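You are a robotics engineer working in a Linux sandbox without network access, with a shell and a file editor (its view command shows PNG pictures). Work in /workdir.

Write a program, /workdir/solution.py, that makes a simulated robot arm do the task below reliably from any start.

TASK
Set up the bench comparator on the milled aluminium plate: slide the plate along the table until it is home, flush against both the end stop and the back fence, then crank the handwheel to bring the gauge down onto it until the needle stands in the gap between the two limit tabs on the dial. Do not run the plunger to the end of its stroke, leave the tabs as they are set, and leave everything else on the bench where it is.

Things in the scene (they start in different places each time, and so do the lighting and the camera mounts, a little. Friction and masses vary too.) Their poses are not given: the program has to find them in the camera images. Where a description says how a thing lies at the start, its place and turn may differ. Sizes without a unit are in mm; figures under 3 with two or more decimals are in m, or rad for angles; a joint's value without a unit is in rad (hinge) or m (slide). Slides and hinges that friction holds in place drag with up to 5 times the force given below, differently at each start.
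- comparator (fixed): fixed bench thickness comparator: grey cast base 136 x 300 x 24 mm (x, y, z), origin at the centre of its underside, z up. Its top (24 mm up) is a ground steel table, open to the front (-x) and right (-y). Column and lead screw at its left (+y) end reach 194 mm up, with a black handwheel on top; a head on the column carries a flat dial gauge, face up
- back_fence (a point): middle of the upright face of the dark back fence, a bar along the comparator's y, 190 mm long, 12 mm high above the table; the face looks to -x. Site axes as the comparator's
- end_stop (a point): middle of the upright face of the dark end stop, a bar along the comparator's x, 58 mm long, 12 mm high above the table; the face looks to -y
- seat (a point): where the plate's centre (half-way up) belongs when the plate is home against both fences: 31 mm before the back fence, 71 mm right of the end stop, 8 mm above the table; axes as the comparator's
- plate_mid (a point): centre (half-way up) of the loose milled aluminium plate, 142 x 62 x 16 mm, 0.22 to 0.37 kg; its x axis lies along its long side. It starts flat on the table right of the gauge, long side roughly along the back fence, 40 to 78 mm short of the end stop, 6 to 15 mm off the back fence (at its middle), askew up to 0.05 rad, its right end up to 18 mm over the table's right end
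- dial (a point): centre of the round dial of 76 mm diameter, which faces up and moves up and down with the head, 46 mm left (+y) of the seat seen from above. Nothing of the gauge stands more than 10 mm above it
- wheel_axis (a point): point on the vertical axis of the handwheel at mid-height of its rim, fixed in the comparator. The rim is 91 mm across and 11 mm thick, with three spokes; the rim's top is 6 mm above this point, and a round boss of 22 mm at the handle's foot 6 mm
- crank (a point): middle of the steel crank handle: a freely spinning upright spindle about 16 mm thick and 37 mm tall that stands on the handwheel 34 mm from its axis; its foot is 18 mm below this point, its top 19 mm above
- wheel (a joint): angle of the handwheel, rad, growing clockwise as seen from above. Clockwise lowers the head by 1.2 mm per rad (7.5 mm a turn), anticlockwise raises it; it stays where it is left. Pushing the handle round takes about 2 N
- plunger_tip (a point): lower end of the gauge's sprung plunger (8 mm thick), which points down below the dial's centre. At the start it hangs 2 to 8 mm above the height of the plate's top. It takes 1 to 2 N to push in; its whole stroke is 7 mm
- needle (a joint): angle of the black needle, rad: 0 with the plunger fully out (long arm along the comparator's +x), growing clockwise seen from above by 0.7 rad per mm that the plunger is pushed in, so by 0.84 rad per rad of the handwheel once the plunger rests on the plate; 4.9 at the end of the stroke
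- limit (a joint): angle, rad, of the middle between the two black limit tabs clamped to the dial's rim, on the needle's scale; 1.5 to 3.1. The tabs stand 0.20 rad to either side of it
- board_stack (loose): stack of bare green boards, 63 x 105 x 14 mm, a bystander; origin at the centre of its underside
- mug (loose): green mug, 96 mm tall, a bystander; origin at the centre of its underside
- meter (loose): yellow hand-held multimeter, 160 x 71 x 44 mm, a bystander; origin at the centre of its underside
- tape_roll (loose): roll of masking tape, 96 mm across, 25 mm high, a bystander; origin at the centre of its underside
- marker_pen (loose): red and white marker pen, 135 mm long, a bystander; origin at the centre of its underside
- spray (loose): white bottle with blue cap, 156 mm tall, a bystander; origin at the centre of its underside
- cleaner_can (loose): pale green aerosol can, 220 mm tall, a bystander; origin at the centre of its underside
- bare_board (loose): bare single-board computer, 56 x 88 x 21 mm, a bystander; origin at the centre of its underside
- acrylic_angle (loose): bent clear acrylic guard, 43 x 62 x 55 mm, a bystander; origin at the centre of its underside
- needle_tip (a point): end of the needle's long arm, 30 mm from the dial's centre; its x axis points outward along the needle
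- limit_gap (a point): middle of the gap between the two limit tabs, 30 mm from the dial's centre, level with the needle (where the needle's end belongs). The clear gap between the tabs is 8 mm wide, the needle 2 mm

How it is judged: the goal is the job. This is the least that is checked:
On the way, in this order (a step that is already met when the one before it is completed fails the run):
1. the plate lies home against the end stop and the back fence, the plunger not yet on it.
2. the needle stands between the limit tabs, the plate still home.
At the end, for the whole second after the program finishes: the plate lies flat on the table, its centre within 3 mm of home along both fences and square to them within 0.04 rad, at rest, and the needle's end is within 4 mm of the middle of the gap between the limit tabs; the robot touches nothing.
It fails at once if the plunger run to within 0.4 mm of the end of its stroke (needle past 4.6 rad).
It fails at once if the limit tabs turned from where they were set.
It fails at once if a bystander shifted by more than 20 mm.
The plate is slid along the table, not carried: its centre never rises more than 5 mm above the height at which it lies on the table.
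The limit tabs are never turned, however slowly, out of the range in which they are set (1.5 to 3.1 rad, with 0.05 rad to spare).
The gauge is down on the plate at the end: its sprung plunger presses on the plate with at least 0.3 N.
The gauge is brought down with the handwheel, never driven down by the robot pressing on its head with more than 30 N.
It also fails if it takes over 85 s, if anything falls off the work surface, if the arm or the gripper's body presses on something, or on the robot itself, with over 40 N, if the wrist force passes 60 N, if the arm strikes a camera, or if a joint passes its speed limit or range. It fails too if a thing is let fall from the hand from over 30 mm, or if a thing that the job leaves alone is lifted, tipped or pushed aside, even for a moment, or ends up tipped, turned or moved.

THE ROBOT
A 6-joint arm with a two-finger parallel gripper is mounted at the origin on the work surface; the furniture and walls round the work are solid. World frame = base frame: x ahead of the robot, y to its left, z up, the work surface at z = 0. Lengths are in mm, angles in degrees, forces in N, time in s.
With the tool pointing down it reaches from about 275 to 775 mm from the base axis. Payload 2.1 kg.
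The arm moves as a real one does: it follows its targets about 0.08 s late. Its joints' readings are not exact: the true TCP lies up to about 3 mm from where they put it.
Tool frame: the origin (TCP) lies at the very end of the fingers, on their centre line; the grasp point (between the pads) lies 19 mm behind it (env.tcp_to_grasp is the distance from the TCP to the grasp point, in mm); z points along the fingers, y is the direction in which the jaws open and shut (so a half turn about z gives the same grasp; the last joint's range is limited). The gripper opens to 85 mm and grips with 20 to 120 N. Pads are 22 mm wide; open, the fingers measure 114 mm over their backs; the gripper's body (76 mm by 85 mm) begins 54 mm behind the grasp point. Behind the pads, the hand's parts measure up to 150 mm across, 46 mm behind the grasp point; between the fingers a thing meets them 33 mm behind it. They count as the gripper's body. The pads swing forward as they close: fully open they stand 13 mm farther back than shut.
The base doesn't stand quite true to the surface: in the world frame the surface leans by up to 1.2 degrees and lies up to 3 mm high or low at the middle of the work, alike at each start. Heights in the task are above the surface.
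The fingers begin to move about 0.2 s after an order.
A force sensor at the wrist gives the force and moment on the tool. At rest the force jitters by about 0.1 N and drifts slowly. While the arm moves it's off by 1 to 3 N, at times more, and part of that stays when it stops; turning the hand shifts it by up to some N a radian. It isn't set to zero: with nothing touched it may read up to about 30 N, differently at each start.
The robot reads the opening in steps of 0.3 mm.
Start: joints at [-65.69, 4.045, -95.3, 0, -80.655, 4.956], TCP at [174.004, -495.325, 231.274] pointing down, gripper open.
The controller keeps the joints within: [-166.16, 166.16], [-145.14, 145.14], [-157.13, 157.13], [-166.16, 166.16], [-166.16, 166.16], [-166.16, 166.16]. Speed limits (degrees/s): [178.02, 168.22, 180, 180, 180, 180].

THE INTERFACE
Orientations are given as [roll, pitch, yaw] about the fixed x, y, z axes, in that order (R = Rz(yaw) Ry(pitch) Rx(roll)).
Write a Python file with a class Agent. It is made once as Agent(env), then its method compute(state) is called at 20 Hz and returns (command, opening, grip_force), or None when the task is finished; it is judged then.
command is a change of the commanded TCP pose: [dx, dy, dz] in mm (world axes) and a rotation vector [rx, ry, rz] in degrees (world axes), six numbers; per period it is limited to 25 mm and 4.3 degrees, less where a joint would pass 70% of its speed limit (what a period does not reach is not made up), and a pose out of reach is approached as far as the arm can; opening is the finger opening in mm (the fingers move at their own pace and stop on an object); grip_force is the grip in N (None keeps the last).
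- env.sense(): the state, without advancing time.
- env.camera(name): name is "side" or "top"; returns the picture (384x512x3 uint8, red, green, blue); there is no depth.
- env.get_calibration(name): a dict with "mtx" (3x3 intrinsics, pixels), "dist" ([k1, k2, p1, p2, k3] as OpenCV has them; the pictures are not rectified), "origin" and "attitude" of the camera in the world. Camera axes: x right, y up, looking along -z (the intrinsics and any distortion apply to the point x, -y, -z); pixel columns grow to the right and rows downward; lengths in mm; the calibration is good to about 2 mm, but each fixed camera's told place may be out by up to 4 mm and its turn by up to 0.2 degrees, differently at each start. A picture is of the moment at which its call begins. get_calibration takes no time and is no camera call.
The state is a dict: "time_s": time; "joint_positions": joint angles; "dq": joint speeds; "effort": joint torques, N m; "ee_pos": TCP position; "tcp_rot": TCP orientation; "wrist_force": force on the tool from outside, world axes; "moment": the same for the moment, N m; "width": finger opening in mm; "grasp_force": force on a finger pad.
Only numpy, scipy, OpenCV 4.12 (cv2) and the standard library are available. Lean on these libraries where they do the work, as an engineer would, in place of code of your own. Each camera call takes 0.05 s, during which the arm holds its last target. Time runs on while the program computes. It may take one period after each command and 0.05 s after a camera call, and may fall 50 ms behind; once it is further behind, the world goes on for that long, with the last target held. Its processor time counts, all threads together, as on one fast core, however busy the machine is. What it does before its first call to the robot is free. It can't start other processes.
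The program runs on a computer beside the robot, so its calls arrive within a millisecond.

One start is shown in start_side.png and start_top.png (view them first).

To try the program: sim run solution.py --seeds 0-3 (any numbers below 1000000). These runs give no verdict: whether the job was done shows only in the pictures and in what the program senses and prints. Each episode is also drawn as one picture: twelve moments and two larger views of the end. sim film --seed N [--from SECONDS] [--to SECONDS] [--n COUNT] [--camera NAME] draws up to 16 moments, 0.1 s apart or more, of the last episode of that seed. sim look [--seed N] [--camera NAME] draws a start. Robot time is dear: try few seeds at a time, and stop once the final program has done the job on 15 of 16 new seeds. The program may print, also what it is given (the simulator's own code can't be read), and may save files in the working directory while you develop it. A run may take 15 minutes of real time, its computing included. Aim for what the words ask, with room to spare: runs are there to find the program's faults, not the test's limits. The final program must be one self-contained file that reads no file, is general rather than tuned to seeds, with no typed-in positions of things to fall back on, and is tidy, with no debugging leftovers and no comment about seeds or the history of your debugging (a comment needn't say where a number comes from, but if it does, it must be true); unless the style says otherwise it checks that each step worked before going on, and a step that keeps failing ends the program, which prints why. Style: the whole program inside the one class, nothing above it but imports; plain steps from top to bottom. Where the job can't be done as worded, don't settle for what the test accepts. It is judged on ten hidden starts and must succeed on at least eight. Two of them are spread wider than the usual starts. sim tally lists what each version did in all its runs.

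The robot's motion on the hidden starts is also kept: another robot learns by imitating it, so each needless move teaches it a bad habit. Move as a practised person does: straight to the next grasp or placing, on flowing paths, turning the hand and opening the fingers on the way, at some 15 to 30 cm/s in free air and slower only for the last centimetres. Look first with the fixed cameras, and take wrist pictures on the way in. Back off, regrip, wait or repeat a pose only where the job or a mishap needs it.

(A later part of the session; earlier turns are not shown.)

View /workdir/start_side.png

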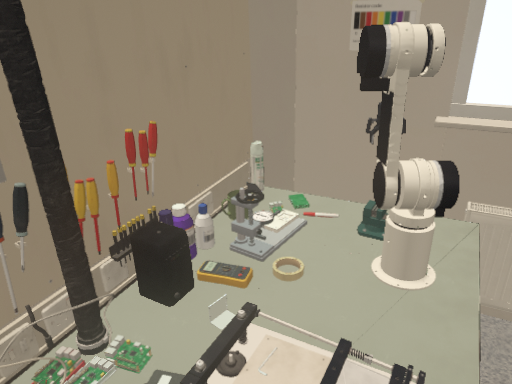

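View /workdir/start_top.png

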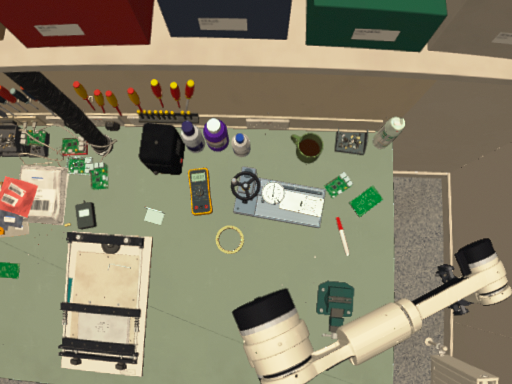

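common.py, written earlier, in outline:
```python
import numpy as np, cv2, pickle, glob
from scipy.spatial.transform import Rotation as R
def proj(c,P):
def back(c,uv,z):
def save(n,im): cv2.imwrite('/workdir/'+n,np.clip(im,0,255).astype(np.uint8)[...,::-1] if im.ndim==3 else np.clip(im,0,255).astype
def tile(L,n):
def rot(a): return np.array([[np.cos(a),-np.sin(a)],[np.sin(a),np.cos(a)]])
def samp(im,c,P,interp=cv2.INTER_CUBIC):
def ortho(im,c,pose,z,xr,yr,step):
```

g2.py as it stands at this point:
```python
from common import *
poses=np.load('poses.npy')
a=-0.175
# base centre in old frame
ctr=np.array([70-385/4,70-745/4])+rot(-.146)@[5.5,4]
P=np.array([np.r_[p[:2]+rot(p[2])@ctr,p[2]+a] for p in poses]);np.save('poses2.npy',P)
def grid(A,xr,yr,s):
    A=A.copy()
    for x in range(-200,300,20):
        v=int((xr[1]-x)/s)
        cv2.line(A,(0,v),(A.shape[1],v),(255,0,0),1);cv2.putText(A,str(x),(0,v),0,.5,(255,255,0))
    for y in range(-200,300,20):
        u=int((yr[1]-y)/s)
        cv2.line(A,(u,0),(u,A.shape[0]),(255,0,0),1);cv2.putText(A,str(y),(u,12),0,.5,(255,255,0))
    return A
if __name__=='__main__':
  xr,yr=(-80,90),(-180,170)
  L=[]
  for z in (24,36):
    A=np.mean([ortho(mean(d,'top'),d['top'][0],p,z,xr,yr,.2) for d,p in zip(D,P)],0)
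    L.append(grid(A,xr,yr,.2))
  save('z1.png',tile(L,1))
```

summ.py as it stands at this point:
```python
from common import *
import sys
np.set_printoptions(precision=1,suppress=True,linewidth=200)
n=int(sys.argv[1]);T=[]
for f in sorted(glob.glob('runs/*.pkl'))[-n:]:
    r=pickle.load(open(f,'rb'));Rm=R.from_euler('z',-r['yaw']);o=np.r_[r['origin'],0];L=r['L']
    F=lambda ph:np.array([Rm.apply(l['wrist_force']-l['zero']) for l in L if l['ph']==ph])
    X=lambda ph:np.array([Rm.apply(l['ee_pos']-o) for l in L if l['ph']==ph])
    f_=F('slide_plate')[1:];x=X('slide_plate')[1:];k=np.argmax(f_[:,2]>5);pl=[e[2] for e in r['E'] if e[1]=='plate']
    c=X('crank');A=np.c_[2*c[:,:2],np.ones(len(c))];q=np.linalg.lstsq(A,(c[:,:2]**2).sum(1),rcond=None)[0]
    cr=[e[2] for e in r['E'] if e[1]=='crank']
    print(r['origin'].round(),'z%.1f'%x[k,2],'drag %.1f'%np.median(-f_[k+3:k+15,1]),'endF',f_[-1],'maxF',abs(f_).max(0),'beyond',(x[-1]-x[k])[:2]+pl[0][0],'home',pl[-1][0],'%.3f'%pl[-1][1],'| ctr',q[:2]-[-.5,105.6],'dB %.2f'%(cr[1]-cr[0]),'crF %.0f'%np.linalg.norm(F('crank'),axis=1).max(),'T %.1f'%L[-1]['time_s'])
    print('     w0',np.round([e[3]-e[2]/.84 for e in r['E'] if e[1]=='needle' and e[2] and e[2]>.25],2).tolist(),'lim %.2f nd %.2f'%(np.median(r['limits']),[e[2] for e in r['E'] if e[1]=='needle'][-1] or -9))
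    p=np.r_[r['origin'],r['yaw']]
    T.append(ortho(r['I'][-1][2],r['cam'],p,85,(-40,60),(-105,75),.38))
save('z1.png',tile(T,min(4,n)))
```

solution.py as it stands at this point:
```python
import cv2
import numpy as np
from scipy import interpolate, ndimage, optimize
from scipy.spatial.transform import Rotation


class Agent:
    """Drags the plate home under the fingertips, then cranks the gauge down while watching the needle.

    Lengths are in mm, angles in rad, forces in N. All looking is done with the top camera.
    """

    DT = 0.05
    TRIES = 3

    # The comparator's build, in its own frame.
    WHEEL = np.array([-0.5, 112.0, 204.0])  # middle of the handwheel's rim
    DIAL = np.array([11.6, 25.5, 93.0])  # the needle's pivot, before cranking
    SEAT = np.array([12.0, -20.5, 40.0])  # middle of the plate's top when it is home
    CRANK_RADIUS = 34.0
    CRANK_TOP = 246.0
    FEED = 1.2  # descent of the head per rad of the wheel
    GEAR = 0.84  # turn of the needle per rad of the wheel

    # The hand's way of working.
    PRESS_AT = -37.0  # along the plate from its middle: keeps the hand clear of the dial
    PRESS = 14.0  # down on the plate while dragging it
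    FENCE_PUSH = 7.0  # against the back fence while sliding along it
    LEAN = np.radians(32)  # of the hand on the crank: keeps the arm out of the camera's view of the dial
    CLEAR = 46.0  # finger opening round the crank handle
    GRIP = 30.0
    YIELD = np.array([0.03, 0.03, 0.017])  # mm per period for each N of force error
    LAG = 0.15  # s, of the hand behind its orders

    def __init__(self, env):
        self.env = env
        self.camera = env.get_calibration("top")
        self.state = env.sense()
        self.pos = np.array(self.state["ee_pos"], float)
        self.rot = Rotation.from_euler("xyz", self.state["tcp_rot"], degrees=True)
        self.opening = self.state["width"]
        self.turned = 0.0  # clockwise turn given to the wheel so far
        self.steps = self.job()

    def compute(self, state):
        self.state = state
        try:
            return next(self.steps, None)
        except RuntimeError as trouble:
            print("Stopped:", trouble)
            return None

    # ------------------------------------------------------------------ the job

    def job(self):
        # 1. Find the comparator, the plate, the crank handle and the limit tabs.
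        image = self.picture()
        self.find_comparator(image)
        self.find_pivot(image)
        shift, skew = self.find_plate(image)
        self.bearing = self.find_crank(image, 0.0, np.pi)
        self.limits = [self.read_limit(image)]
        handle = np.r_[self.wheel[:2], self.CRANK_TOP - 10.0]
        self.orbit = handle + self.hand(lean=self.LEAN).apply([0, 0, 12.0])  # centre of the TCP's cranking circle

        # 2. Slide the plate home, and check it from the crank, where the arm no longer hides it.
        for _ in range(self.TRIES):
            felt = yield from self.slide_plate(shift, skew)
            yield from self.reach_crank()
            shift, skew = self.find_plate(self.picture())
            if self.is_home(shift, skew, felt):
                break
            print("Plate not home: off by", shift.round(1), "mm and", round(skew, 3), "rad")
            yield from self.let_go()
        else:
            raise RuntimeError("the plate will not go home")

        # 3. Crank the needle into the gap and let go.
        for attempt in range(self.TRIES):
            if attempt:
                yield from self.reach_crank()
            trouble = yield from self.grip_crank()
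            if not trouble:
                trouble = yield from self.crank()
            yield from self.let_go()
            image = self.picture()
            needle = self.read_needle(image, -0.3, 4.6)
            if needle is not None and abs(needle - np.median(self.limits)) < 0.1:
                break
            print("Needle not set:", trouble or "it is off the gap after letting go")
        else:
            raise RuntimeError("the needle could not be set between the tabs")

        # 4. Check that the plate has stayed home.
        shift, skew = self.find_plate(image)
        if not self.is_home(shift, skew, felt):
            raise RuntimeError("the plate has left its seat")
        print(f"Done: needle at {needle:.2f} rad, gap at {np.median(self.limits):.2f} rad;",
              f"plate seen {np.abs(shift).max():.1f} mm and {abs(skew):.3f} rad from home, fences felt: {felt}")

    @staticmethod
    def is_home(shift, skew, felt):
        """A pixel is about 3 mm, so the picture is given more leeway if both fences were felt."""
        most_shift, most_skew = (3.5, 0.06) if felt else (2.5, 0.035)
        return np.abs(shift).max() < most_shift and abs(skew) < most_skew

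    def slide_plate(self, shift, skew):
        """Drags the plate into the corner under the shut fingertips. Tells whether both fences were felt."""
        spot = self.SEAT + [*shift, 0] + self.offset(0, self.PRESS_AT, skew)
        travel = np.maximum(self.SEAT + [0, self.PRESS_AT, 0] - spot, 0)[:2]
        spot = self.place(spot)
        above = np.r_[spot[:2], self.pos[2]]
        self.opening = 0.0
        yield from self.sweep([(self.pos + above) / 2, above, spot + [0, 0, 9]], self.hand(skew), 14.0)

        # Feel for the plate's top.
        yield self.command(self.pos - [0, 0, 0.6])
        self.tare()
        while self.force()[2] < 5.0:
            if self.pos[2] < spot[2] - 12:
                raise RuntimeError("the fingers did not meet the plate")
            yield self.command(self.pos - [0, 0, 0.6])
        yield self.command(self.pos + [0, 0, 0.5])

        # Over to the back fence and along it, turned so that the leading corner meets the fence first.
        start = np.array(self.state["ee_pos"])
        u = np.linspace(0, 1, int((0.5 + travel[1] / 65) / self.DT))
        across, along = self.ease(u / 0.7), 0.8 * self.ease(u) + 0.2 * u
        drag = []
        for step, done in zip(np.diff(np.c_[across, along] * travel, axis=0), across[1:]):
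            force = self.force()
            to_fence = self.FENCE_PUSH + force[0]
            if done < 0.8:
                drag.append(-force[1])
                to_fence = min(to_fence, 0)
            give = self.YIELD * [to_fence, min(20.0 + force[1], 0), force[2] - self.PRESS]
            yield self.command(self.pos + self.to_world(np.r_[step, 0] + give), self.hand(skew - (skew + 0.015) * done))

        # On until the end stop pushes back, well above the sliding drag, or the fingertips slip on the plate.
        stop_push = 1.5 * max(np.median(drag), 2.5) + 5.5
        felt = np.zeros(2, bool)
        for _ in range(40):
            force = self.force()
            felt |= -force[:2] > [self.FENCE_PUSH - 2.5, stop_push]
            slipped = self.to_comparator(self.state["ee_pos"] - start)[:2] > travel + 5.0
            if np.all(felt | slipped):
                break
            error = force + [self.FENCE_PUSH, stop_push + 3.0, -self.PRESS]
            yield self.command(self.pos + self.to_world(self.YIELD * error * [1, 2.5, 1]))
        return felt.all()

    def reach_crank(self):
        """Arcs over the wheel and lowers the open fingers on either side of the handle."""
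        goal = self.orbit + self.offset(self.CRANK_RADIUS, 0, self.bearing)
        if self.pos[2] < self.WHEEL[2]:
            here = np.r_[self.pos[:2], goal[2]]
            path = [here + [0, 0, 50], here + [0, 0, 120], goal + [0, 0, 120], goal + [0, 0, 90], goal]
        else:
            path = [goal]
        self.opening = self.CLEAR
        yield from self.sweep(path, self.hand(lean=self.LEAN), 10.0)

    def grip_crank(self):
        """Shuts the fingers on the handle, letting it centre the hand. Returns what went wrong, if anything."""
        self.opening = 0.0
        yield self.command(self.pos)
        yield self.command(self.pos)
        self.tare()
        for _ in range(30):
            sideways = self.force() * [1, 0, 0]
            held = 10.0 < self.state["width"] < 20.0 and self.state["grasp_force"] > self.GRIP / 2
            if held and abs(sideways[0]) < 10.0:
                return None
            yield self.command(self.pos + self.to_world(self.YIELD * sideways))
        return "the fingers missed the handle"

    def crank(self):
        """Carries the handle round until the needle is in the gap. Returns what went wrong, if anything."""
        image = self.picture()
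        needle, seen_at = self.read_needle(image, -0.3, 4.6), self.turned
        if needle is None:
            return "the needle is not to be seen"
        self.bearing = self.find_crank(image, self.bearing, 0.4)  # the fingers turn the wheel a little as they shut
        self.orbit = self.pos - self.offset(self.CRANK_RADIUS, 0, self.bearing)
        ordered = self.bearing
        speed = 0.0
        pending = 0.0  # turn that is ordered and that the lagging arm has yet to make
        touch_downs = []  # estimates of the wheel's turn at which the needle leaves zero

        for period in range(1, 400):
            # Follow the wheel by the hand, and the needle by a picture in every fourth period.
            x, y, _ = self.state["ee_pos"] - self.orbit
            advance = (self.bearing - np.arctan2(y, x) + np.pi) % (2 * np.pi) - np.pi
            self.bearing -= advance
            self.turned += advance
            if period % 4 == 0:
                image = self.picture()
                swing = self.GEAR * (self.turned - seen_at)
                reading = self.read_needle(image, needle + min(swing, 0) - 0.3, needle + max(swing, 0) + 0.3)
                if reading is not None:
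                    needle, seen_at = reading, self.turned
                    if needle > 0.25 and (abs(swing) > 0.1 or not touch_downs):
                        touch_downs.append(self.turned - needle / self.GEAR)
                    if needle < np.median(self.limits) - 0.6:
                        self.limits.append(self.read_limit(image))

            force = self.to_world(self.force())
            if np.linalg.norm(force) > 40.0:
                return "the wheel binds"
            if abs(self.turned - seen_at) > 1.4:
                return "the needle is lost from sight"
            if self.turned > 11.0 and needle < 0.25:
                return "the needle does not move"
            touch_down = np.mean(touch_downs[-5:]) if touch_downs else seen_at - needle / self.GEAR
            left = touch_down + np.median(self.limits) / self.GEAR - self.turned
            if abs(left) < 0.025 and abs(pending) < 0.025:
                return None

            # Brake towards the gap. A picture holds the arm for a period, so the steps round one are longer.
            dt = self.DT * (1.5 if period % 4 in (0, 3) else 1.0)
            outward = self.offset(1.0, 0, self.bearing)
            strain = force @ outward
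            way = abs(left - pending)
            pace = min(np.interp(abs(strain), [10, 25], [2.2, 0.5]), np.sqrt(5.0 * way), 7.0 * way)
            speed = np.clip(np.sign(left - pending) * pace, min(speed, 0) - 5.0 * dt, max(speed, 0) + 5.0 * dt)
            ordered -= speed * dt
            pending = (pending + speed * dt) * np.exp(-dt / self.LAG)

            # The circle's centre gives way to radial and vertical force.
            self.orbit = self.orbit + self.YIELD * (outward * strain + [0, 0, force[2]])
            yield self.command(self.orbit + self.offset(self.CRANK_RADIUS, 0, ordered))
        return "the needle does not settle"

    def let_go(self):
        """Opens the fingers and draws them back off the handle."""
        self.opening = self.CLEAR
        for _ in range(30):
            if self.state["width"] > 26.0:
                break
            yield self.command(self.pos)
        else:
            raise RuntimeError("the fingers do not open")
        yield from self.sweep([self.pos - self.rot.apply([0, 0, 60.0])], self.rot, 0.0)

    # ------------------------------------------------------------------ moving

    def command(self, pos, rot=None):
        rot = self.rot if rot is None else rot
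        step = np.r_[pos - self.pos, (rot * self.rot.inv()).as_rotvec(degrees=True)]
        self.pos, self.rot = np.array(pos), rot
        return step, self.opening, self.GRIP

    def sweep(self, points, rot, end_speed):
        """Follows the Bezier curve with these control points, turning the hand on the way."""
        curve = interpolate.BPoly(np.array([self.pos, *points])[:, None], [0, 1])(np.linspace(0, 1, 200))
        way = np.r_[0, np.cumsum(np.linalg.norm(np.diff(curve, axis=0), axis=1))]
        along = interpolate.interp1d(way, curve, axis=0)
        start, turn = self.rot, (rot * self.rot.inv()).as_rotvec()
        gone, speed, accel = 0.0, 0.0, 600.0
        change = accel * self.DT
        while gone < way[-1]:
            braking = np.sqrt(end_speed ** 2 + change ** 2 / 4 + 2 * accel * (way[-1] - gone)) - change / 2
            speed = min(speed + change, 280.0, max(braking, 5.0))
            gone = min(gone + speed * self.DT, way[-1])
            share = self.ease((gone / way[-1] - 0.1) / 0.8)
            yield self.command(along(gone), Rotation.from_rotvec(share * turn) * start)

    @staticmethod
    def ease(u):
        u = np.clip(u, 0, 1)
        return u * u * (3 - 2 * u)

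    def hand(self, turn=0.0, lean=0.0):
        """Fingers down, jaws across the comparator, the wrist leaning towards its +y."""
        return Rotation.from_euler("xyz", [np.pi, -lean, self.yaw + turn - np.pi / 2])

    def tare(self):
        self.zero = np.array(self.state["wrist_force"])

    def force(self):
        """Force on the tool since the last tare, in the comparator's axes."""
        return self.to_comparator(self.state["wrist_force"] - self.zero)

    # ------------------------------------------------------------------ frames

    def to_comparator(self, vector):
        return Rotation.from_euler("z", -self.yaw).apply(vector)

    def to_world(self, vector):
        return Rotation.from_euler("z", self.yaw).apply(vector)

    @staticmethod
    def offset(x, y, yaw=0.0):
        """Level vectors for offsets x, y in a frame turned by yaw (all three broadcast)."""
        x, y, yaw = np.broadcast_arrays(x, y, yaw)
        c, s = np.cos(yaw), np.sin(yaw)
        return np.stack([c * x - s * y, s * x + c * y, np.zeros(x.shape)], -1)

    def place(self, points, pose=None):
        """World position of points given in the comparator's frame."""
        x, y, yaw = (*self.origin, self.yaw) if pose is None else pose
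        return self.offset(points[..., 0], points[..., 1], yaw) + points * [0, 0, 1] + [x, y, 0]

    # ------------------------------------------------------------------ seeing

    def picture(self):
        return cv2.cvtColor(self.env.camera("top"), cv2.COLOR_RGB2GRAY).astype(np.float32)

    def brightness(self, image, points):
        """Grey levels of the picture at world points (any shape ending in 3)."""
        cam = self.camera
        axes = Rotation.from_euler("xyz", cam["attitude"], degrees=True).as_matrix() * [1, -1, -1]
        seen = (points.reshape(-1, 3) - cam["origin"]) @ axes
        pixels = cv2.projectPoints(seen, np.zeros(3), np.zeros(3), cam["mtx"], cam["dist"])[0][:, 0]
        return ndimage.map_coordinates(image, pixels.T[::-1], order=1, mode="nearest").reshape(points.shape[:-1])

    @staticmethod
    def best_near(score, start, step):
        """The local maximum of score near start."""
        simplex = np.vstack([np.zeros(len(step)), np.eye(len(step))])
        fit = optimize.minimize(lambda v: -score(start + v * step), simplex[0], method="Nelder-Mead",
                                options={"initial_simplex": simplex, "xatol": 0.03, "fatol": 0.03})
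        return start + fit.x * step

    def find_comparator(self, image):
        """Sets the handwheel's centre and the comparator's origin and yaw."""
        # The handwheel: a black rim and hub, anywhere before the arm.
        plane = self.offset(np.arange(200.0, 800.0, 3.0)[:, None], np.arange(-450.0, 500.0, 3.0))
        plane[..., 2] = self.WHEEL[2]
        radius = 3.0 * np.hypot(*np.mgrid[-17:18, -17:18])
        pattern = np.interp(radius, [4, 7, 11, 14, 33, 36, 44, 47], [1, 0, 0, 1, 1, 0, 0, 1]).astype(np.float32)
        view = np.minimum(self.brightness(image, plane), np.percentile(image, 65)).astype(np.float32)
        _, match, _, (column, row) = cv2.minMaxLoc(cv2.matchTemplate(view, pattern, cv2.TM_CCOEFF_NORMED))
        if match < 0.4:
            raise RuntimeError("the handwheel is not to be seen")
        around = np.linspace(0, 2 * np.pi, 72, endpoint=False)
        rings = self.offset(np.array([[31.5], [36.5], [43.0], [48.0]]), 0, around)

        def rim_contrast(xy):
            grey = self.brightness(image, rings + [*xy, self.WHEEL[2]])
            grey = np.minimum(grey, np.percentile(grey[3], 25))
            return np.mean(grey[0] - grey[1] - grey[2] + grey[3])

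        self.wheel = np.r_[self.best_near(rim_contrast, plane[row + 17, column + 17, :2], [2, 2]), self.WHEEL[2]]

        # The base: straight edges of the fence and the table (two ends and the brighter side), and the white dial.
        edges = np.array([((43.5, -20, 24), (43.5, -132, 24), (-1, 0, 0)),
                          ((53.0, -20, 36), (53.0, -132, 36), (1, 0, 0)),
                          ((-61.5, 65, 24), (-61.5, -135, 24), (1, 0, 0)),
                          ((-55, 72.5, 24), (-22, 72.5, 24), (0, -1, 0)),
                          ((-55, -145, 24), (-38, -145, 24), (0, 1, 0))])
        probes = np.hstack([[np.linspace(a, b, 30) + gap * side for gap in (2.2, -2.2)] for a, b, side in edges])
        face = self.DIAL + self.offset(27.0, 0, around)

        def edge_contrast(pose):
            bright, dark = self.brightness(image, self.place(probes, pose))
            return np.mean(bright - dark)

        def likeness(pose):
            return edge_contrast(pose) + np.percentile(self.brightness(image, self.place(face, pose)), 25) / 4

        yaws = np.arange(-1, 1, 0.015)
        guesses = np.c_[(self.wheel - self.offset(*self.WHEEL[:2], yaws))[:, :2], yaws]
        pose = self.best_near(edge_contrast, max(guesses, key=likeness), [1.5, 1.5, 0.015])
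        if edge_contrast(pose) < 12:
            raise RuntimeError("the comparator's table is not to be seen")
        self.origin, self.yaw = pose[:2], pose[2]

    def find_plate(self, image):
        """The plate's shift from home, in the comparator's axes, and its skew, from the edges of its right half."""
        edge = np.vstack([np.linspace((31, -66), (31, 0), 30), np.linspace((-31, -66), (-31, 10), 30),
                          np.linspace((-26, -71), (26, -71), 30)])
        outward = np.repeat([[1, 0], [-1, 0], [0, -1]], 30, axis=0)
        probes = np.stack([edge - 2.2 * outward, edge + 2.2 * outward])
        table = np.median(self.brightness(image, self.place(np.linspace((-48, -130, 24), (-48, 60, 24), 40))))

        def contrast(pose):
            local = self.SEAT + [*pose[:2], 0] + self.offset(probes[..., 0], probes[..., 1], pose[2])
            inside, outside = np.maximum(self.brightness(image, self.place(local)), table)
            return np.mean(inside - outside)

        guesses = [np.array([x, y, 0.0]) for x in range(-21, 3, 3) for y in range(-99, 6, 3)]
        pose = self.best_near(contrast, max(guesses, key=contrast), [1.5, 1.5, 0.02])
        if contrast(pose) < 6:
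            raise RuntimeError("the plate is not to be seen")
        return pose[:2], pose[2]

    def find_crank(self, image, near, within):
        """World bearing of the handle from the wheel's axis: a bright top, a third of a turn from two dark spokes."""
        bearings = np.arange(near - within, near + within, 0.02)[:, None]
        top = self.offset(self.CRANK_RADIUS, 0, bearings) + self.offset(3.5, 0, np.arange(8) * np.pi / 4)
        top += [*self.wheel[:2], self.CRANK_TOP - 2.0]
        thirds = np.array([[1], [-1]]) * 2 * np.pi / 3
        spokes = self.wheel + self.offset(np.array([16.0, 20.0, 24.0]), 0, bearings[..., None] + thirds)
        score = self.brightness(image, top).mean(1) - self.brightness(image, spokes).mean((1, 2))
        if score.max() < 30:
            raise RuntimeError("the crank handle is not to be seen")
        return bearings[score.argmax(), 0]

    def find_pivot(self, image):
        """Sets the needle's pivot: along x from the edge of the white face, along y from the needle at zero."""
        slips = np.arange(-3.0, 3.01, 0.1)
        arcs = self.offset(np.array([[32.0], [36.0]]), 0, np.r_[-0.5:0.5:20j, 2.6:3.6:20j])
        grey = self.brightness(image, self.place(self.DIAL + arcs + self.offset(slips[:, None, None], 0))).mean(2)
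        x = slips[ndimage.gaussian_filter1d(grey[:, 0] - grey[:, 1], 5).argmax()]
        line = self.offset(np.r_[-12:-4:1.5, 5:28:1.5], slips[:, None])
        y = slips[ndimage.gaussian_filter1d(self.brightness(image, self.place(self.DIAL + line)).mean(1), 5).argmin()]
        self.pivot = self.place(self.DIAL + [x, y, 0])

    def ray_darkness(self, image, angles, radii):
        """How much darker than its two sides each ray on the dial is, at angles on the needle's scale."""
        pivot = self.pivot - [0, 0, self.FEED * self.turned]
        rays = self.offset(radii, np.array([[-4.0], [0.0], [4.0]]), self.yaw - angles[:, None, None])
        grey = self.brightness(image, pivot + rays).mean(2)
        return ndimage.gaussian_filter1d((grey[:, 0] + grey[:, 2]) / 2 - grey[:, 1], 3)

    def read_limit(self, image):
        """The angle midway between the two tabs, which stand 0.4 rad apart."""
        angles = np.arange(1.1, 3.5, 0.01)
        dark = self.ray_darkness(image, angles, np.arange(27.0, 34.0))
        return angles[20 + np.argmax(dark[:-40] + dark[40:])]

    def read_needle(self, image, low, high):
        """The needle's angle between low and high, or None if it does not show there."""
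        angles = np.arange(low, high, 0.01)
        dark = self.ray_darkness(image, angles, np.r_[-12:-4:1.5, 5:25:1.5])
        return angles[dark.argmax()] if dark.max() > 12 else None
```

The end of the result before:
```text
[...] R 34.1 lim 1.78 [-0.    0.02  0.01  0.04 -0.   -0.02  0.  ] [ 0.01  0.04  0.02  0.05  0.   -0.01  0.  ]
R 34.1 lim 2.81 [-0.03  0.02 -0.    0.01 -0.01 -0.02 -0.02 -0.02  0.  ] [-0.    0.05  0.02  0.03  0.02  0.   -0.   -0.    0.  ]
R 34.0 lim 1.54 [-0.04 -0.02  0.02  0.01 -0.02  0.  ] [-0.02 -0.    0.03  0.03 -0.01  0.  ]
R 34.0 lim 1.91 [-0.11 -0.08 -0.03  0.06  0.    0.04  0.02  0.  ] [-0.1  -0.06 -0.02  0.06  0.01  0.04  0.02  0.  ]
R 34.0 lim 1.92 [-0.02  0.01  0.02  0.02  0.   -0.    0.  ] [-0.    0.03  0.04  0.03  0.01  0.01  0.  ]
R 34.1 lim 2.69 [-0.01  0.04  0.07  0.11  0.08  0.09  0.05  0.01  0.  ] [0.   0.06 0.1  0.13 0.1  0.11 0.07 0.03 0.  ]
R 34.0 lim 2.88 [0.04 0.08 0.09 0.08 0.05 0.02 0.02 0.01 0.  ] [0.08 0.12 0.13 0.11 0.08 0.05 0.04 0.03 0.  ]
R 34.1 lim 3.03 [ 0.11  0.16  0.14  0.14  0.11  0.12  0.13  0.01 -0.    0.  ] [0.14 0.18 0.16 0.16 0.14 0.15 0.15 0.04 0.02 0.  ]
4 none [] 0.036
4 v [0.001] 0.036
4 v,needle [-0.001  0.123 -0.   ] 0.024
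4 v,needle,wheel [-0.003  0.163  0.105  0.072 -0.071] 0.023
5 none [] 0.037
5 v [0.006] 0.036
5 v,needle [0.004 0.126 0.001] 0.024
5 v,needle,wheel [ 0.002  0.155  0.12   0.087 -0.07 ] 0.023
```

```bash
cd /workdir; cat > t6.py <<'E'
from common import *
from solution import Agent
np.set_printoptions(precision=2,suppress=True,linewidth=200)
S=[];AV=[];AT=[]
for f in sorted(glob.glob('runs/*.pkl'))[1:]:
    r=pickle.load(open(f,'rb'))
    if sum(e[1]=='plate' for e in r['E'])>3: continue
    G=[cv2.cvtColor(i[2],cv2.COLOR_RGB2GRAY).astype(np.float32) for i in r['I']]
    a=Agent.__new__(Agent);a.camera=r['cam'];a.turned=0
    a.find_comparator(G[0]);a.find_pivot(G[0]);p0=a.pivot.copy();rows=[];b=[];last=-9
    for i,g in zip(r['I'],G):
        a.turned=i[1];a.pivot=p0;n=a.read_needle(g,-.3,4.6)
        if abs(n-last)<.1: continue
        last=n
        def sc(v):
            a.pivot=p0+a.offset(0,v[0],a.yaw-n)
            return a.ray_darkness(g,v[1]+np.arange(-.03,.035,.01),np.r_[-13:-4:1.,4:27:1.]).mean()
        v=a.best_near(sc,np.array([0,n]),np.array([1,.05]))
        rows.append([np.sin(n),np.cos(n)]);b.append(v[0])
        if 1.2<n<1.9: AV.append(ortho(i[2].astype(np.float32),r['cam'],np.r_[p0[:2],a.yaw],93-1.2*i[1],(-45,45),(-45,45),.15))
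    e=np.linalg.lstsq(np.array(rows),b,rcond=None)[0]
    m=a.to_comparator(p0-a.place(a.DIAL))[:2]
    w0=a.turned-n/.84
    S.append([*e,*(e+m),w0,a.origin[0]]);print(np.array(S[-1]))
print(np.mean(S,0),np.std(S,0));print(np.corrcoef(np.array(S).T)[[0,2]])
from g2 import grid
save('z1.png',grid(np.mean(AV,0),(-45,45),(-45,45),.15))
E
python3 t6.py
```

View /workdir/z1.png

```text
[  0.98  -0.     0.98   0.5    3.04 431.51]
[  0.23  -0.58   0.83  -0.28   4.48 475.93]
[  1.68   0.33   0.88  -0.37   6.01 455.92]
[  0.81   0.03   1.21  -1.17   6.92 461.6 ]
[  1.29  -0.51   1.39  -0.21   2.52 465.09]
[  0.66  -0.19   0.56   0.01   3.82 438.19]
[  0.56  -0.63   0.76  -0.23   6.47 448.94]
[  1.06   0.03   1.06  -0.17   3.96 495.62]
[  0.86  -0.15   0.56   0.05   3.92 440.14]
[  1.67  -0.26   0.87   0.04   5.63 526.72]
[  1.26  -0.86  -0.34   0.14   4.44 480.86]
[  2.04   0.49   0.34   0.39   6.73 513.49]
[  1.7   -0.42  -0.2    0.58   2.38 447.46]
[  1.33   0.27   0.53   0.27   4.07 462.28]
[  0.83   0.43   3.23  -1.87   6.4  509.2 ]
[  1.13  -0.13   0.84  -0.15   4.72 470.2 ] [ 0.48  0.4   0.78  0.62  1.48 28.45]
[[ 1.    0.34 -0.31  0.4   0.01  0.36]
 [-0.31  0.44  1.   -0.83  0.32  0.3 ]]
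```

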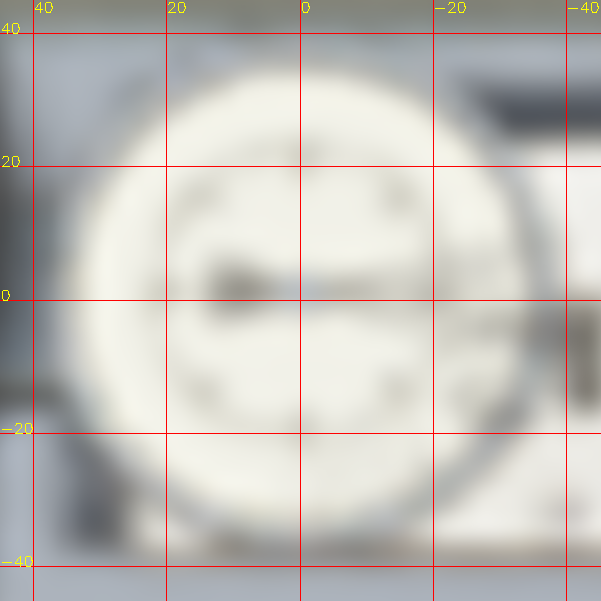

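```bash
cd /workdir; cp solution.py v1.py; python3 - <<'E'
s=open('solution.py').read()
def r(a,b):
    global s
    assert a in s,a
    s=s.replace(a,b)
r("DIAL = np.array([11.6, 25.5, 93.0])  # the needle's pivot, before cranking","DIAL = np.array([11.3, 25.6, 93.0])  # middle of the white face, before cranking\n    NEEDLE_RISE = 6.5  # of the needle and the tabs above the face")
r("slips = np.arange(-3.0, 3.01, 0.1)","slips = np.arange(-4.0, 4.01, 0.1)")
r('''        line = self.offset(np.r_[-12:-4:1.5, 5:28:1.5], slips[:, None])
        y = slips[ndimage.gaussian_filter1d(self.brightness(image, self.place(self.DIAL + line)).mean(1), 5).argmin()]
        self.pivot = self.place(self.DIAL + [x, y, 0])
''','''        pivot = self.DIAL + [x, 0, self.NEEDLE_RISE]
        line = self.offset(np.r_[-12:-4:1.5, 5:28:1.5], slips[:, None])
        y = slips[ndimage.gaussian_filter1d(self.brightness(image, self.place(pivot + line)).mean(1), 5).argmin()]
        self.pivot = self.place(pivot + [0, y, 0])
''')
r('''        face = self.DIAL + self.offset(27.0, 0, around)
''','''        arc = self.DIAL + self.offset(np.array([[32.0], [36.4]]), 0, np.linspace(0, np.pi, 40))
        probes = np.hstack([probes, arc])
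        face = self.DIAL + self.offset(27.0, 0, around)
''')
open('solution.py','w').write(s)
E
cat > t7.py <<'E'
from common import *
import solution,v1
np.set_printoptions(precision=3,suppress=True,linewidth=200)
Rs=[r for r in (pickle.load(open(f,'rb')) for f in sorted(glob.glob('runs/*.pkl'))[1:]) if sum(e[1]=='plate' for e in r['E'])<=3]
for r in Rs: r['G']=[cv2.cvtColor(i[2],cv2.COLOR_RGB2GRAY).astype(np.float32) for i in r['I']]
for M in (v1,solution):
    P=[]
    for r in Rs:
        a=M.Agent.__new__(M.Agent);a.camera=r['cam'];a.turned=0;a.find_comparator(r['G'][0]);a.find_pivot(r['G'][0]);r['a']=a
        p=a.find_plate(r['G'][-1]);P.append([*p[0],p[1],*a.to_comparator(a.pivot-a.place(a.DIAL))[:2]])
    print(M.__name__,np.mean(P,0),np.std(P,0),np.abs(P).max(0))
for nm,rad in (('full',np.r_[-12:-4:1.5,5:25:1.5]),('outer',np.r_[13:26:1.]),('outer2',np.r_[10:28:1.]),('tailouter',np.r_[-13:-7:1.,14:26:1.]),('2p',None)):
    rows=[];fin=[]
    for k,r in enumerate(Rs):
        a=r['a'];w=[];a.turned=0;lim=[]
        for i,g in zip(r['I'],r['G']):
            a.turned=i[1];n=a.read_needle(g,-.3,4.6)
            if n<np.median(r['limits'])-.6: lim.append(a.read_limit(g))
            if n<.25: continue
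            if rad is None:
                p0=a.pivot
                def sc(v):
                    a.pivot=p0+a.offset(0,v[0],a.yaw-n)
                    return a.ray_darkness(g,v[1]+np.arange(-.03,.035,.01),np.r_[-13:-4:1.,4:26:1.]).mean()
                v=a.best_near(sc,np.array([0,n]),np.array([1,.05]));a.pivot=p0;n=v[1]-v[0]/30
            else:
                an=n+np.arange(-.25,.25,.01);n=an[a.ray_darkness(g,an,rad).argmax()]
            w.append(i[1]*.84-n);rows.append((k,n,w[-1]))
        fin.append([i[1]*.84-np.mean(w[-7:-2])-np.median(lim),n-np.median(lim)])
    A=np.array(rows);G=np.eye(len(Rs))[A[:,0].astype(int)]
    o=[]
    for X in (np.zeros((len(A),0)),np.c_[np.sin(A[:,1]),np.cos(A[:,1])]):
        M=np.c_[G,X];b=np.linalg.lstsq(M,A[:,2],rcond=None)[0];o+=[b[len(Rs):],np.std(M@b-A[:,2]).round(3)]
    print(nm,o);print(np.array(fin).T.round(2))
E
python3 t7.py
```

```text
v1 [ 0.14  -0.639 -0.005 -0.287 -0.02 ] [0.592 0.759 0.013 1.039 0.817] [1.314 2.38  0.033 2.4   2.3  ]
solution [ 0.3   -1.002 -0.009  0.327 -0.313] [0.457 0.551 0.012 0.493 0.508] [1.256 2.222 0.037 1.    1.2  ]
full [array([], dtype=float64), np.float64(1.091), array([2.132, 0.486]), np.float64(0.899)]
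[[ 0.02 -0.02 -0.02 -0.02 -0.02 -0.02 -0.02 -0.01 -0.    1.52 -0.01  0.   -0.    0.01 -0.02]
 [-0.04  0.01 -0.01  0.01 -0.02  0.01 -0.01  0.01  0.    0.02  0.    0.02  0.06  0.04  0.07]]
outer [array([], dtype=float64), np.float64(1.092), array([2.168, 0.486]), np.float64(0.896)]
[[ 0.02 -0.   -0.02 -0.02 -0.02 -0.02 -0.01 -0.01  0.01  1.52 -0.01 -0.   -0.01  0.01 -0.01]
 [-0.05  0.02 -0.02  0.01 -0.02  0.02 -0.01  0.03 -0.01  0.01 -0.01  0.02  0.04  0.02  0.08]]
outer2 [array([], dtype=float64), np.float64(1.092), array([2.153, 0.487]), np.float64(0.897)]
[[ 0.01 -0.01 -0.02 -0.01 -0.02 -0.01 -0.01 -0.    0.01  1.52 -0.01 -0.01 -0.01  0.01 -0.  ]
 [-0.06  0.01 -0.01  0.02 -0.04  0.02 -0.01  0.03  0.    0.01 -0.01  0.02  0.04  0.04  0.08]]
tailouter [array([], dtype=float64), np.float64(1.091), array([2.123, 0.493]), np.float64(0.9)]
[[ 0.02 -0.02 -0.02 -0.02 -0.02 -0.02 -0.02 -0.01 -0.    1.51 -0.01  0.01  0.    0.01 -0.01]
 [-0.03  0.01 -0.02  0.   -0.01  0.02 -0.01  0.02  0.    0.01  0.    0.02  0.07  0.02  0.08]]
2p [array([], dtype=float64), np.float64(1.091), array([2.13 , 0.487]), np.float64(0.899)]
[[ 0.02 -0.02 -0.02 -0.02 -0.03 -0.02 -0.01 -0.01 -0.    1.52 -0.01  0.01 -0.    0.01 -0.02]
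 [-0.04 -0.   -0.    0.01 -0.01  0.01 -0.01  0.01 -0.    0.01 -0.    0.02  0.05  0.05  0.08]]
```

```bash
cd /workdir; sed -i 's/a=r\[.a.\];w=\[\];/a=r["a"];n=0;w=[];/; s/n=a.read_needle(g,-.3,4.6)$/n=a.read_needle(g,n-.3,n+.8)/' t7.py; python3 t7.py
```

```text
v1 [ 0.14  -0.639 -0.005 -0.287 -0.02 ] [0.592 0.759 0.013 1.039 0.817] [1.314 2.38  0.033 2.4   2.3  ]
solution [ 0.3   -1.002 -0.009  0.327 -0.313] [0.457 0.551 0.012 0.493 0.508] [1.256 2.222 0.037 1.    1.2  ]
full [array([], dtype=float64), np.float64(0.024), array([0.06 , 0.002]), np.float64(0.02)]
[[ 0.02 -0.02 -0.02 -0.02 -0.02 -0.02 -0.02 -0.01 -0.   -0.04 -0.01  0.   -0.    0.01 -0.02]
 [-0.04  0.01 -0.01  0.01 -0.02  0.01 -0.01  0.01 -0.    0.02  0.    0.02  0.06  0.04  0.07]]
outer [array([], dtype=float64), np.float64(0.025), array([0.052, 0.   ]), np.float64(0.023)]
[[ 0.02 -0.   -0.02 -0.02 -0.02 -0.02 -0.01 -0.01  0.01 -0.03 -0.01 -0.   -0.01  0.01 -0.01]
 [-0.05  0.02 -0.02  0.01 -0.02  0.02 -0.01  0.03 -0.01  0.01 -0.01  0.02  0.04  0.02  0.08]]
outer2 [array([], dtype=float64), np.float64(0.023), array([ 0.05 , -0.001]), np.float64(0.021)]
[[ 0.01 -0.01 -0.02 -0.01 -0.02 -0.01 -0.01 -0.    0.01 -0.03 -0.01 -0.01 -0.01  0.01 -0.  ]
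 [-0.06  0.01 -0.01  0.02 -0.04  0.02 -0.01  0.03 -0.    0.01 -0.01  0.02  0.04  0.04  0.08]]
tailouter [array([], dtype=float64), np.float64(0.022), array([0.052, 0.004]), np.float64(0.019)]
[[ 0.02 -0.02 -0.02 -0.02 -0.02 -0.02 -0.02 -0.01 -0.   -0.04 -0.01  0.01  0.    0.01 -0.01]
 [-0.03  0.01 -0.02  0.   -0.01  0.02 -0.01  0.02 -0.    0.01  0.    0.02  0.07  0.02  0.08]]
2p [array([], dtype=float64), np.float64(0.024), array([0.056, 0.003]), np.float64(0.021)]
[[ 0.02 -0.02 -0.02 -0.02 -0.03 -0.02 -0.01 -0.01 -0.   -0.04 -0.01  0.01 -0.    0.01 -0.02]
 [-0.04 -0.   -0.01  0.01 -0.01  0.01 -0.01  0.01 -0.    0.01 -0.    0.02  0.05  0.05  0.08]]
```

```bash
cd /workdir; sed -e 's/n=v\[1\]-v\[0\]\/30/n=v[1];OFF.append((n,v[0]))/' -e 's/^for nm,rad in .*/OFF=[]\nfor nm,rad in (("ang",None),):/' t7.py > t8.py; cat >> t8.py <<'E'
O=np.array(OFF);res=A[:,2]-(G@np.linalg.lstsq(np.c_[G,X],A[:,2],rcond=None)[0][:len(Rs)])
for lo in np.arange(.25,3.2,.3):
    m=(O[:,0]>lo)&(O[:,0]<lo+.3)
    if m.any(): print('%.2f'%lo,m.sum(),'off %.2f'%O[m,1].mean(),'res %.3f sd %.3f'%(res[m].mean(),res[m].std()))
E
python3 t8.py
```

```text
v1 [ 0.14  -0.639 -0.005 -0.287 -0.02 ] [0.592 0.759 0.013 1.039 0.817] [1.314 2.38  0.033 2.4   2.3  ]
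solution [ 0.3   -1.002 -0.009  0.327 -0.313] [0.457 0.551 0.012 0.493 0.508] [1.256 2.222 0.037 1.    1.2  ]
ang [array([], dtype=float64), np.float64(0.023), array([0.041, 0.006]), np.float64(0.021)]
[[ 0.02 -0.05 -0.01 -0.03 -0.03 -0.03 -0.02 -0.01 -0.01 -0.04 -0.01  0.03  0.02  0.   -0.03]
 [-0.02 -0.02 -0.01 -0.    0.01 -0.   -0.01  0.    0.    0.01  0.01  0.02  0.07  0.03  0.08]]
0.25 8 off -0.30 res 0.019 sd 0.009
0.55 12 off -0.27 res 0.030 sd 0.014
0.85 10 off -0.05 res 0.043 sd 0.015
1.15 11 off -0.03 res 0.036 sd 0.015
1.45 22 off 0.06 res 0.043 sd 0.031
1.75 22 off 0.06 res 0.032 sd 0.015
2.05 11 off -0.10 res 0.028 sd 0.011
2.35 8 off 0.02 res 0.032 sd 0.012
2.65 11 off 0.06 res 0.016 sd 0.019
2.95 3 off -0.15 res -0.037 sd 0.032
```

```bash
cd /workdir; python3 - <<'E'
s=open('solution.py').read()
def r(a,b):
    global s
    assert a in s,a
    s=s.replace(a,b)
r("[11.3, 25.6, 93.0]","[11.6, 25.3, 93.0]");r("[12.0, -20.5, 40.0]","[12.2, -21.0, 40.0]")
r('''        self.steps = self.job()
''','''        self.needle, self.seen_at = 0.0, 0.0  # the needle's last reading, and the wheel's turn at the time
        self.steps = self.job()
''')
r('''            needle = self.read_needle(image, -0.3, 4.6)
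            if needle is not None and abs(needle - np.median(self.limits)) < 0.1:''','''            if self.read_needle(image) and abs(self.needle - np.median(self.limits)) < 0.1:''')
r("{needle:.2f}","{self.needle:.2f}")
r('''        needle, seen_at = self.read_needle(image, -0.3, 4.6), self.turned
        if needle is None:
''','''        if not self.read_needle(image):
''')
r('''                swing = self.GEAR * (self.turned - seen_at)
                reading = self.read_needle(image, needle + min(swing, 0) - 0.3, needle + max(swing, 0) + 0.3)
                if reading is not None:
                    needle, seen_at = reading, self.turned
                    if needle > 0.25 and (abs(swing) > 0.1 or not touch_downs):
                        touch_downs.append(self.turned - needle / self.GEAR)
                    if needle < np.median(self.limits) - 0.6:
''','''                fresh = abs(self.turned - self.seen_at) > 0.1 or not touch_downs
                if self.read_needle(image):
                    if self.needle > 0.25 and fresh:
                        touch_downs.append(self.turned - self.needle / self.GEAR)
                    if self.needle < np.median(self.limits) - 0.6:
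''')
r("abs(self.turned - seen_at) > 1.4","abs(self.turned - self.seen_at) > 1.4")
r("self.turned > 11.0 and needle <","self.turned > 11.0 and self.needle <")
r("np.mean(touch_downs[-5:]) if touch_downs else seen_at - needle / self.GEAR","np.mean(touch_downs[-3:]) if touch_downs else self.seen_at - self.needle / self.GEAR")
r('''            left = touch_down + np.median(self.limits) / self.GEAR - self.turned
            if abs(left) < 0.025 and abs(pending) < 0.025:''','''            left = touch_down + np.median(self.limits) / self.GEAR - self.turned - pending
            if abs(left) < 0.02 and abs(pending) < 0.025:''')
r('''            way = abs(left - pending)
''','')
r("np.sqrt(5.0 * way), 7.0 * way)","np.sqrt(5.0 * abs(left)), 7.0 * abs(left))")
r("np.sign(left - pending)","np.sign(left)")
i=s.index("    def read_needle")
s=s[:i]+'''    def read_needle(self, image):
        """Updates the needle's angle, looking only where the wheel can have taken it. Tells whether it was seen."""
        swing = self.GEAR * (self.turned - self.seen_at)
        angles = self.needle + np.arange(min(swing, 0) - 0.5, max(swing, 0) + 0.5, 0.01)
        dark = self.ray_darkness(image, angles, np.r_[-13:-7, 14:26])
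        if dark.max() < 10:
            return False
        self.needle, self.seen_at = angles[dark.argmax()], self.turned
        return True
'''
open('solution.py','w').write(s)
E
sed -i "s/    def read_needle(s,\*a): .*/    def read_needle(s,*a):\n        ok=super().read_needle(*a);s.ev('needle',s.needle if ok else None);return ok/" dbg_tail.py
cat > t9.py <<'E'
from common import *
from solution import Agent
m=[]
for f in sorted(glob.glob('runs/*.pkl'))[1:]:
    r=pickle.load(open(f,'rb'))
    G=[cv2.cvtColor(i[2],cv2.COLOR_RGB2GRAY).astype(np.float32) for i in r['I']]
    a=Agent.__new__(Agent);a.camera=r['cam'];a.turned=a.needle=a.seen_at=0;a.find_comparator(G[0]);a.find_pivot(G[0]);d=[];N=[]
    for i,g in zip(r['I'],G):
        a.turned=i[1];assert a.read_needle(g);d.append(a.ray_darkness(g,a.needle+np.arange(-.2,.2,.01),np.r_[-13:-7,14:26]).max());N.append(a.needle)
    print('min dark %.0f zero range %.2f %.2f end %.2f'%(min(d),min(N[:5]),max(N[:5]),N[-1]),np.round(a.find_plate(G[-1])[0],1))
E
python3 t9.py; awk 'length>120' solution.py; cat solution.py dbg_tail.py > dbg.py; sim run dbg.py --seeds 106,206,207,211 | grep -v drawn; python3 summ.py 4
```

View /workdir/z1.png

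```text
min dark 42 zero range -0.00 0.00 end 1.65 [-0.3  0.1]
min dark 48 zero range 0.00 0.00 end 1.58 [ 0.3 -0.3]
min dark 38 zero range 0.00 0.01 end 2.49 [-0.1 -0.3]
min dark 43 zero range 0.02 0.02 end 1.99 [ 0.2 -1.7]
min dark 37 zero range -0.03 -0.03 end 1.73 [ 0.1 -0.5]
min dark 37 zero range 0.02 0.02 end 2.49 [-0.2 -0. ]
min dark 40 zero range 0.00 0.00 end 1.87 [ 0.2 -1.7]
min dark 44 zero range -0.03 -0.03 end 2.23 [0.2 0.2]
min dark 41 zero range -0.02 -0.02 end 2.33 [ 1.1 -0.4]
min dark 40 zero range 0.00 0.00 end 1.84 [ 0.6 -0.7]
min dark 44 zero range -0.04 -0.04 end 2.83 [-0.2 -0.2]
min dark 45 zero range -0.04 -0.02 end 1.61 [-0.8 -0.6]
min dark 33 zero range -0.01 0.00 end 1.95 [-0.  -0.6]
min dark 42 zero range 0.01 0.01 end 1.99 [ 0.1 -0.8]
min dark 46 zero range -0.01 -0.01 end 2.80 [ 0.5 -0.7]
min dark 42 zero range 0.01 0.01 end 2.92 [ 0.7 -0.4]
min dark 48 zero range -0.01 -0.01 end 3.10 [ 0.4 -1. ]
seed 106: ran (14.12 s, 0.07 s of it while the program computed)
  peaks (forces smoothed over 0.04 s; joint_speed as a share of its limit): {'wrist_N': 20.69, 'joint_speed': 0.28}
  printed:
    Done: needle at 1.62 rad, gap at 1.60 rad; plate seen 0.8 mm and 0.001 rad from home, fences felt: True
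    526_-134 yaw -0.04 [[-7.119, -69.854, -0.015], [-0.75, -0.634, -0.001], [-0.77, -0.582, 0.001]] limit 1.600 sd 0.003 needle [np.float64(1.6200000000000099)] turned 7.46
seed 206: ran (14.04 s, 0.09 s of it while the program computed)
  peaks (forces smoothed over 0.04 s; joint_speed as a share of its limit): {'wrist_N': 20.75, 'joint_speed': 0.32}
  printed:
    Done: needle at 2.91 rad, gap at 2.90 rad; plate seen 0.8 mm and 0.012 rad from home, fences felt: True
    462_-88 yaw -0.11 [[-6.086, -70.555, 0.037], [0.727, -0.083, -0.011], [0.776, -0.415, -0.012]] limit 2.900 sd 0.005 needle [np.float64(2.910000000000011)] turned 7.52
seed 207: ran (12.95 s, 0.1 s of it while the program computed)
  peaks (forces smoothed over 0.04 s; joint_speed as a share of its limit): {'wrist_N': 25.22, 'joint_speed': 0.35}
  printed:
    Done: needle at 2.73 rad, gap at 2.73 rad; plate seen 0.7 mm and 0.018 rad from home, fences felt: True
    446_34 yaw -0.13 [[-11.387, -45.713, -0.043], [0.55, -0.693, -0.018], [0.537, -0.694, -0.018]] limit 2.730 sd 0.000 needle [np.float64(2.7300000000000093)] turned 5.62
seed 211: ran (15.53 s, 0.08 s of it while the program computed)
  peaks (forces smoothed over 0.04 s; joint_speed as a share of its limit): {'wrist_N': 21.54, 'joint_speed': 0.28}
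  printed:
    Done: needle at 3.09 rad, gap at 3.02 rad; plate seen 1.0 mm and 0.015 rad from home, fences felt: True
    510_9 yaw -0.02 [[-11.819, -55.935, 0.02], [0.364, -1.017, -0.015], [0.369, -1.034, -0.015]] limit 3.020 sd 0.006 needle [np.float64(3.090000000000014)] turned 10.10
4 run
[446.  34.] z41.8 drag 2.3 endF [-5.2 -7.3 14.9] maxF [ 5.2  7.3 26.7] beyond [ 2.9 -1.1] home [ 0.5 -0.7] -0.018 | ctr [ 8.6 -5.1] dB -0.16 crF 13 T 11.6
     w0 [2.34, 2.36, 2.38, 2.44, 2.41, 2.43, 2.38, 2.37] lim 2.73 nd 2.73
[ 526. -134.] z43.9 drag 2.5 endF [-5.7 -7.7 13.1] maxF [ 8.8  7.7 18.7] beyond [0.7 1. ] home [-0.8 -0.6] 0.001 | ctr [ 0.6 -0.1] dB -0.04 crF 12 T 12.7
     w0 [5.58, 5.6, 5.55, 5.6, 5.53, 5.54] lim 1.60 nd 1.62
[462. -88.] z42.9 drag 2.8 endF [-4.2 -8.5 10.7] maxF [ 7.4  8.5 23.3] beyond [0.1 1.4] home [ 0.8 -0.4] -0.012 | ctr [ 2.2 -0. ] dB -0.06 crF 12 T 12.6
     w0 [4.12, 4.14, 4.12, 4.12, 4.1, 4.09, 4.09, 4.06, 4.05] lim 2.90 nd 2.91
[510.   9.] z42.7 drag 2.9 endF [-5.2 -4.7 13. ] maxF [ 8.6  6.4 20.7] beyond [0.1 0.7] home [ 0.4 -1. ] -0.015 | ctr [ 2.8 -0.5] dB 0.02 crF 15 T 14.1
     w0 [6.54, 6.55, 6.54, 6.54, 6.52, 6.55, 6.56, 6.52, 6.46, 6.42] lim 3.02 nd 3.09
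```

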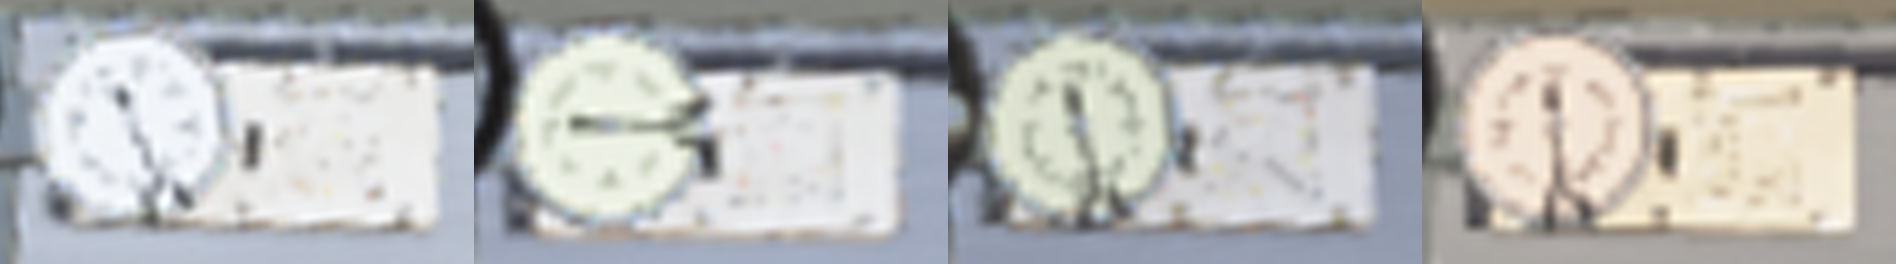

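```bash
cd /workdir; sed -i 's/np.linspace(0, np.pi, 40))/np.linspace(0.9, 2.3, 30))/; s/CLEAR = 46.0/CLEAR = 50.0/' solution.py; sed -e '/^for nm,rad/,$d' t7.py > t8.py; python3 t8.py; ls pics | grep _211; python3 -c "
from common import *
f=sorted(glob.glob('pics/film_*_211.png'))[-1]
im=cv2.imread(f)[675:,:600,::-1]
save('z1.png',np.hstack([cv2.resize(im[180:228,268:332],None,fx=13,fy=13,interpolation=k) for k in (0,2)]))"
```

View /workdir/z1.png

```text
v1 [ 0.134 -0.619 -0.005 -0.284 -0.068] [0.656 0.834 0.013 1.182 0.927] [1.335 2.387 0.033 2.4   2.3  ]
solution [ 0.488 -0.812 -0.015  0.721 -0.421] [0.576 0.6   0.012 1.005 0.571] [1.703 2.137 0.042 2.2   1.3  ]
film_49_211.png
film_52_211.png
film_56_211.png
```

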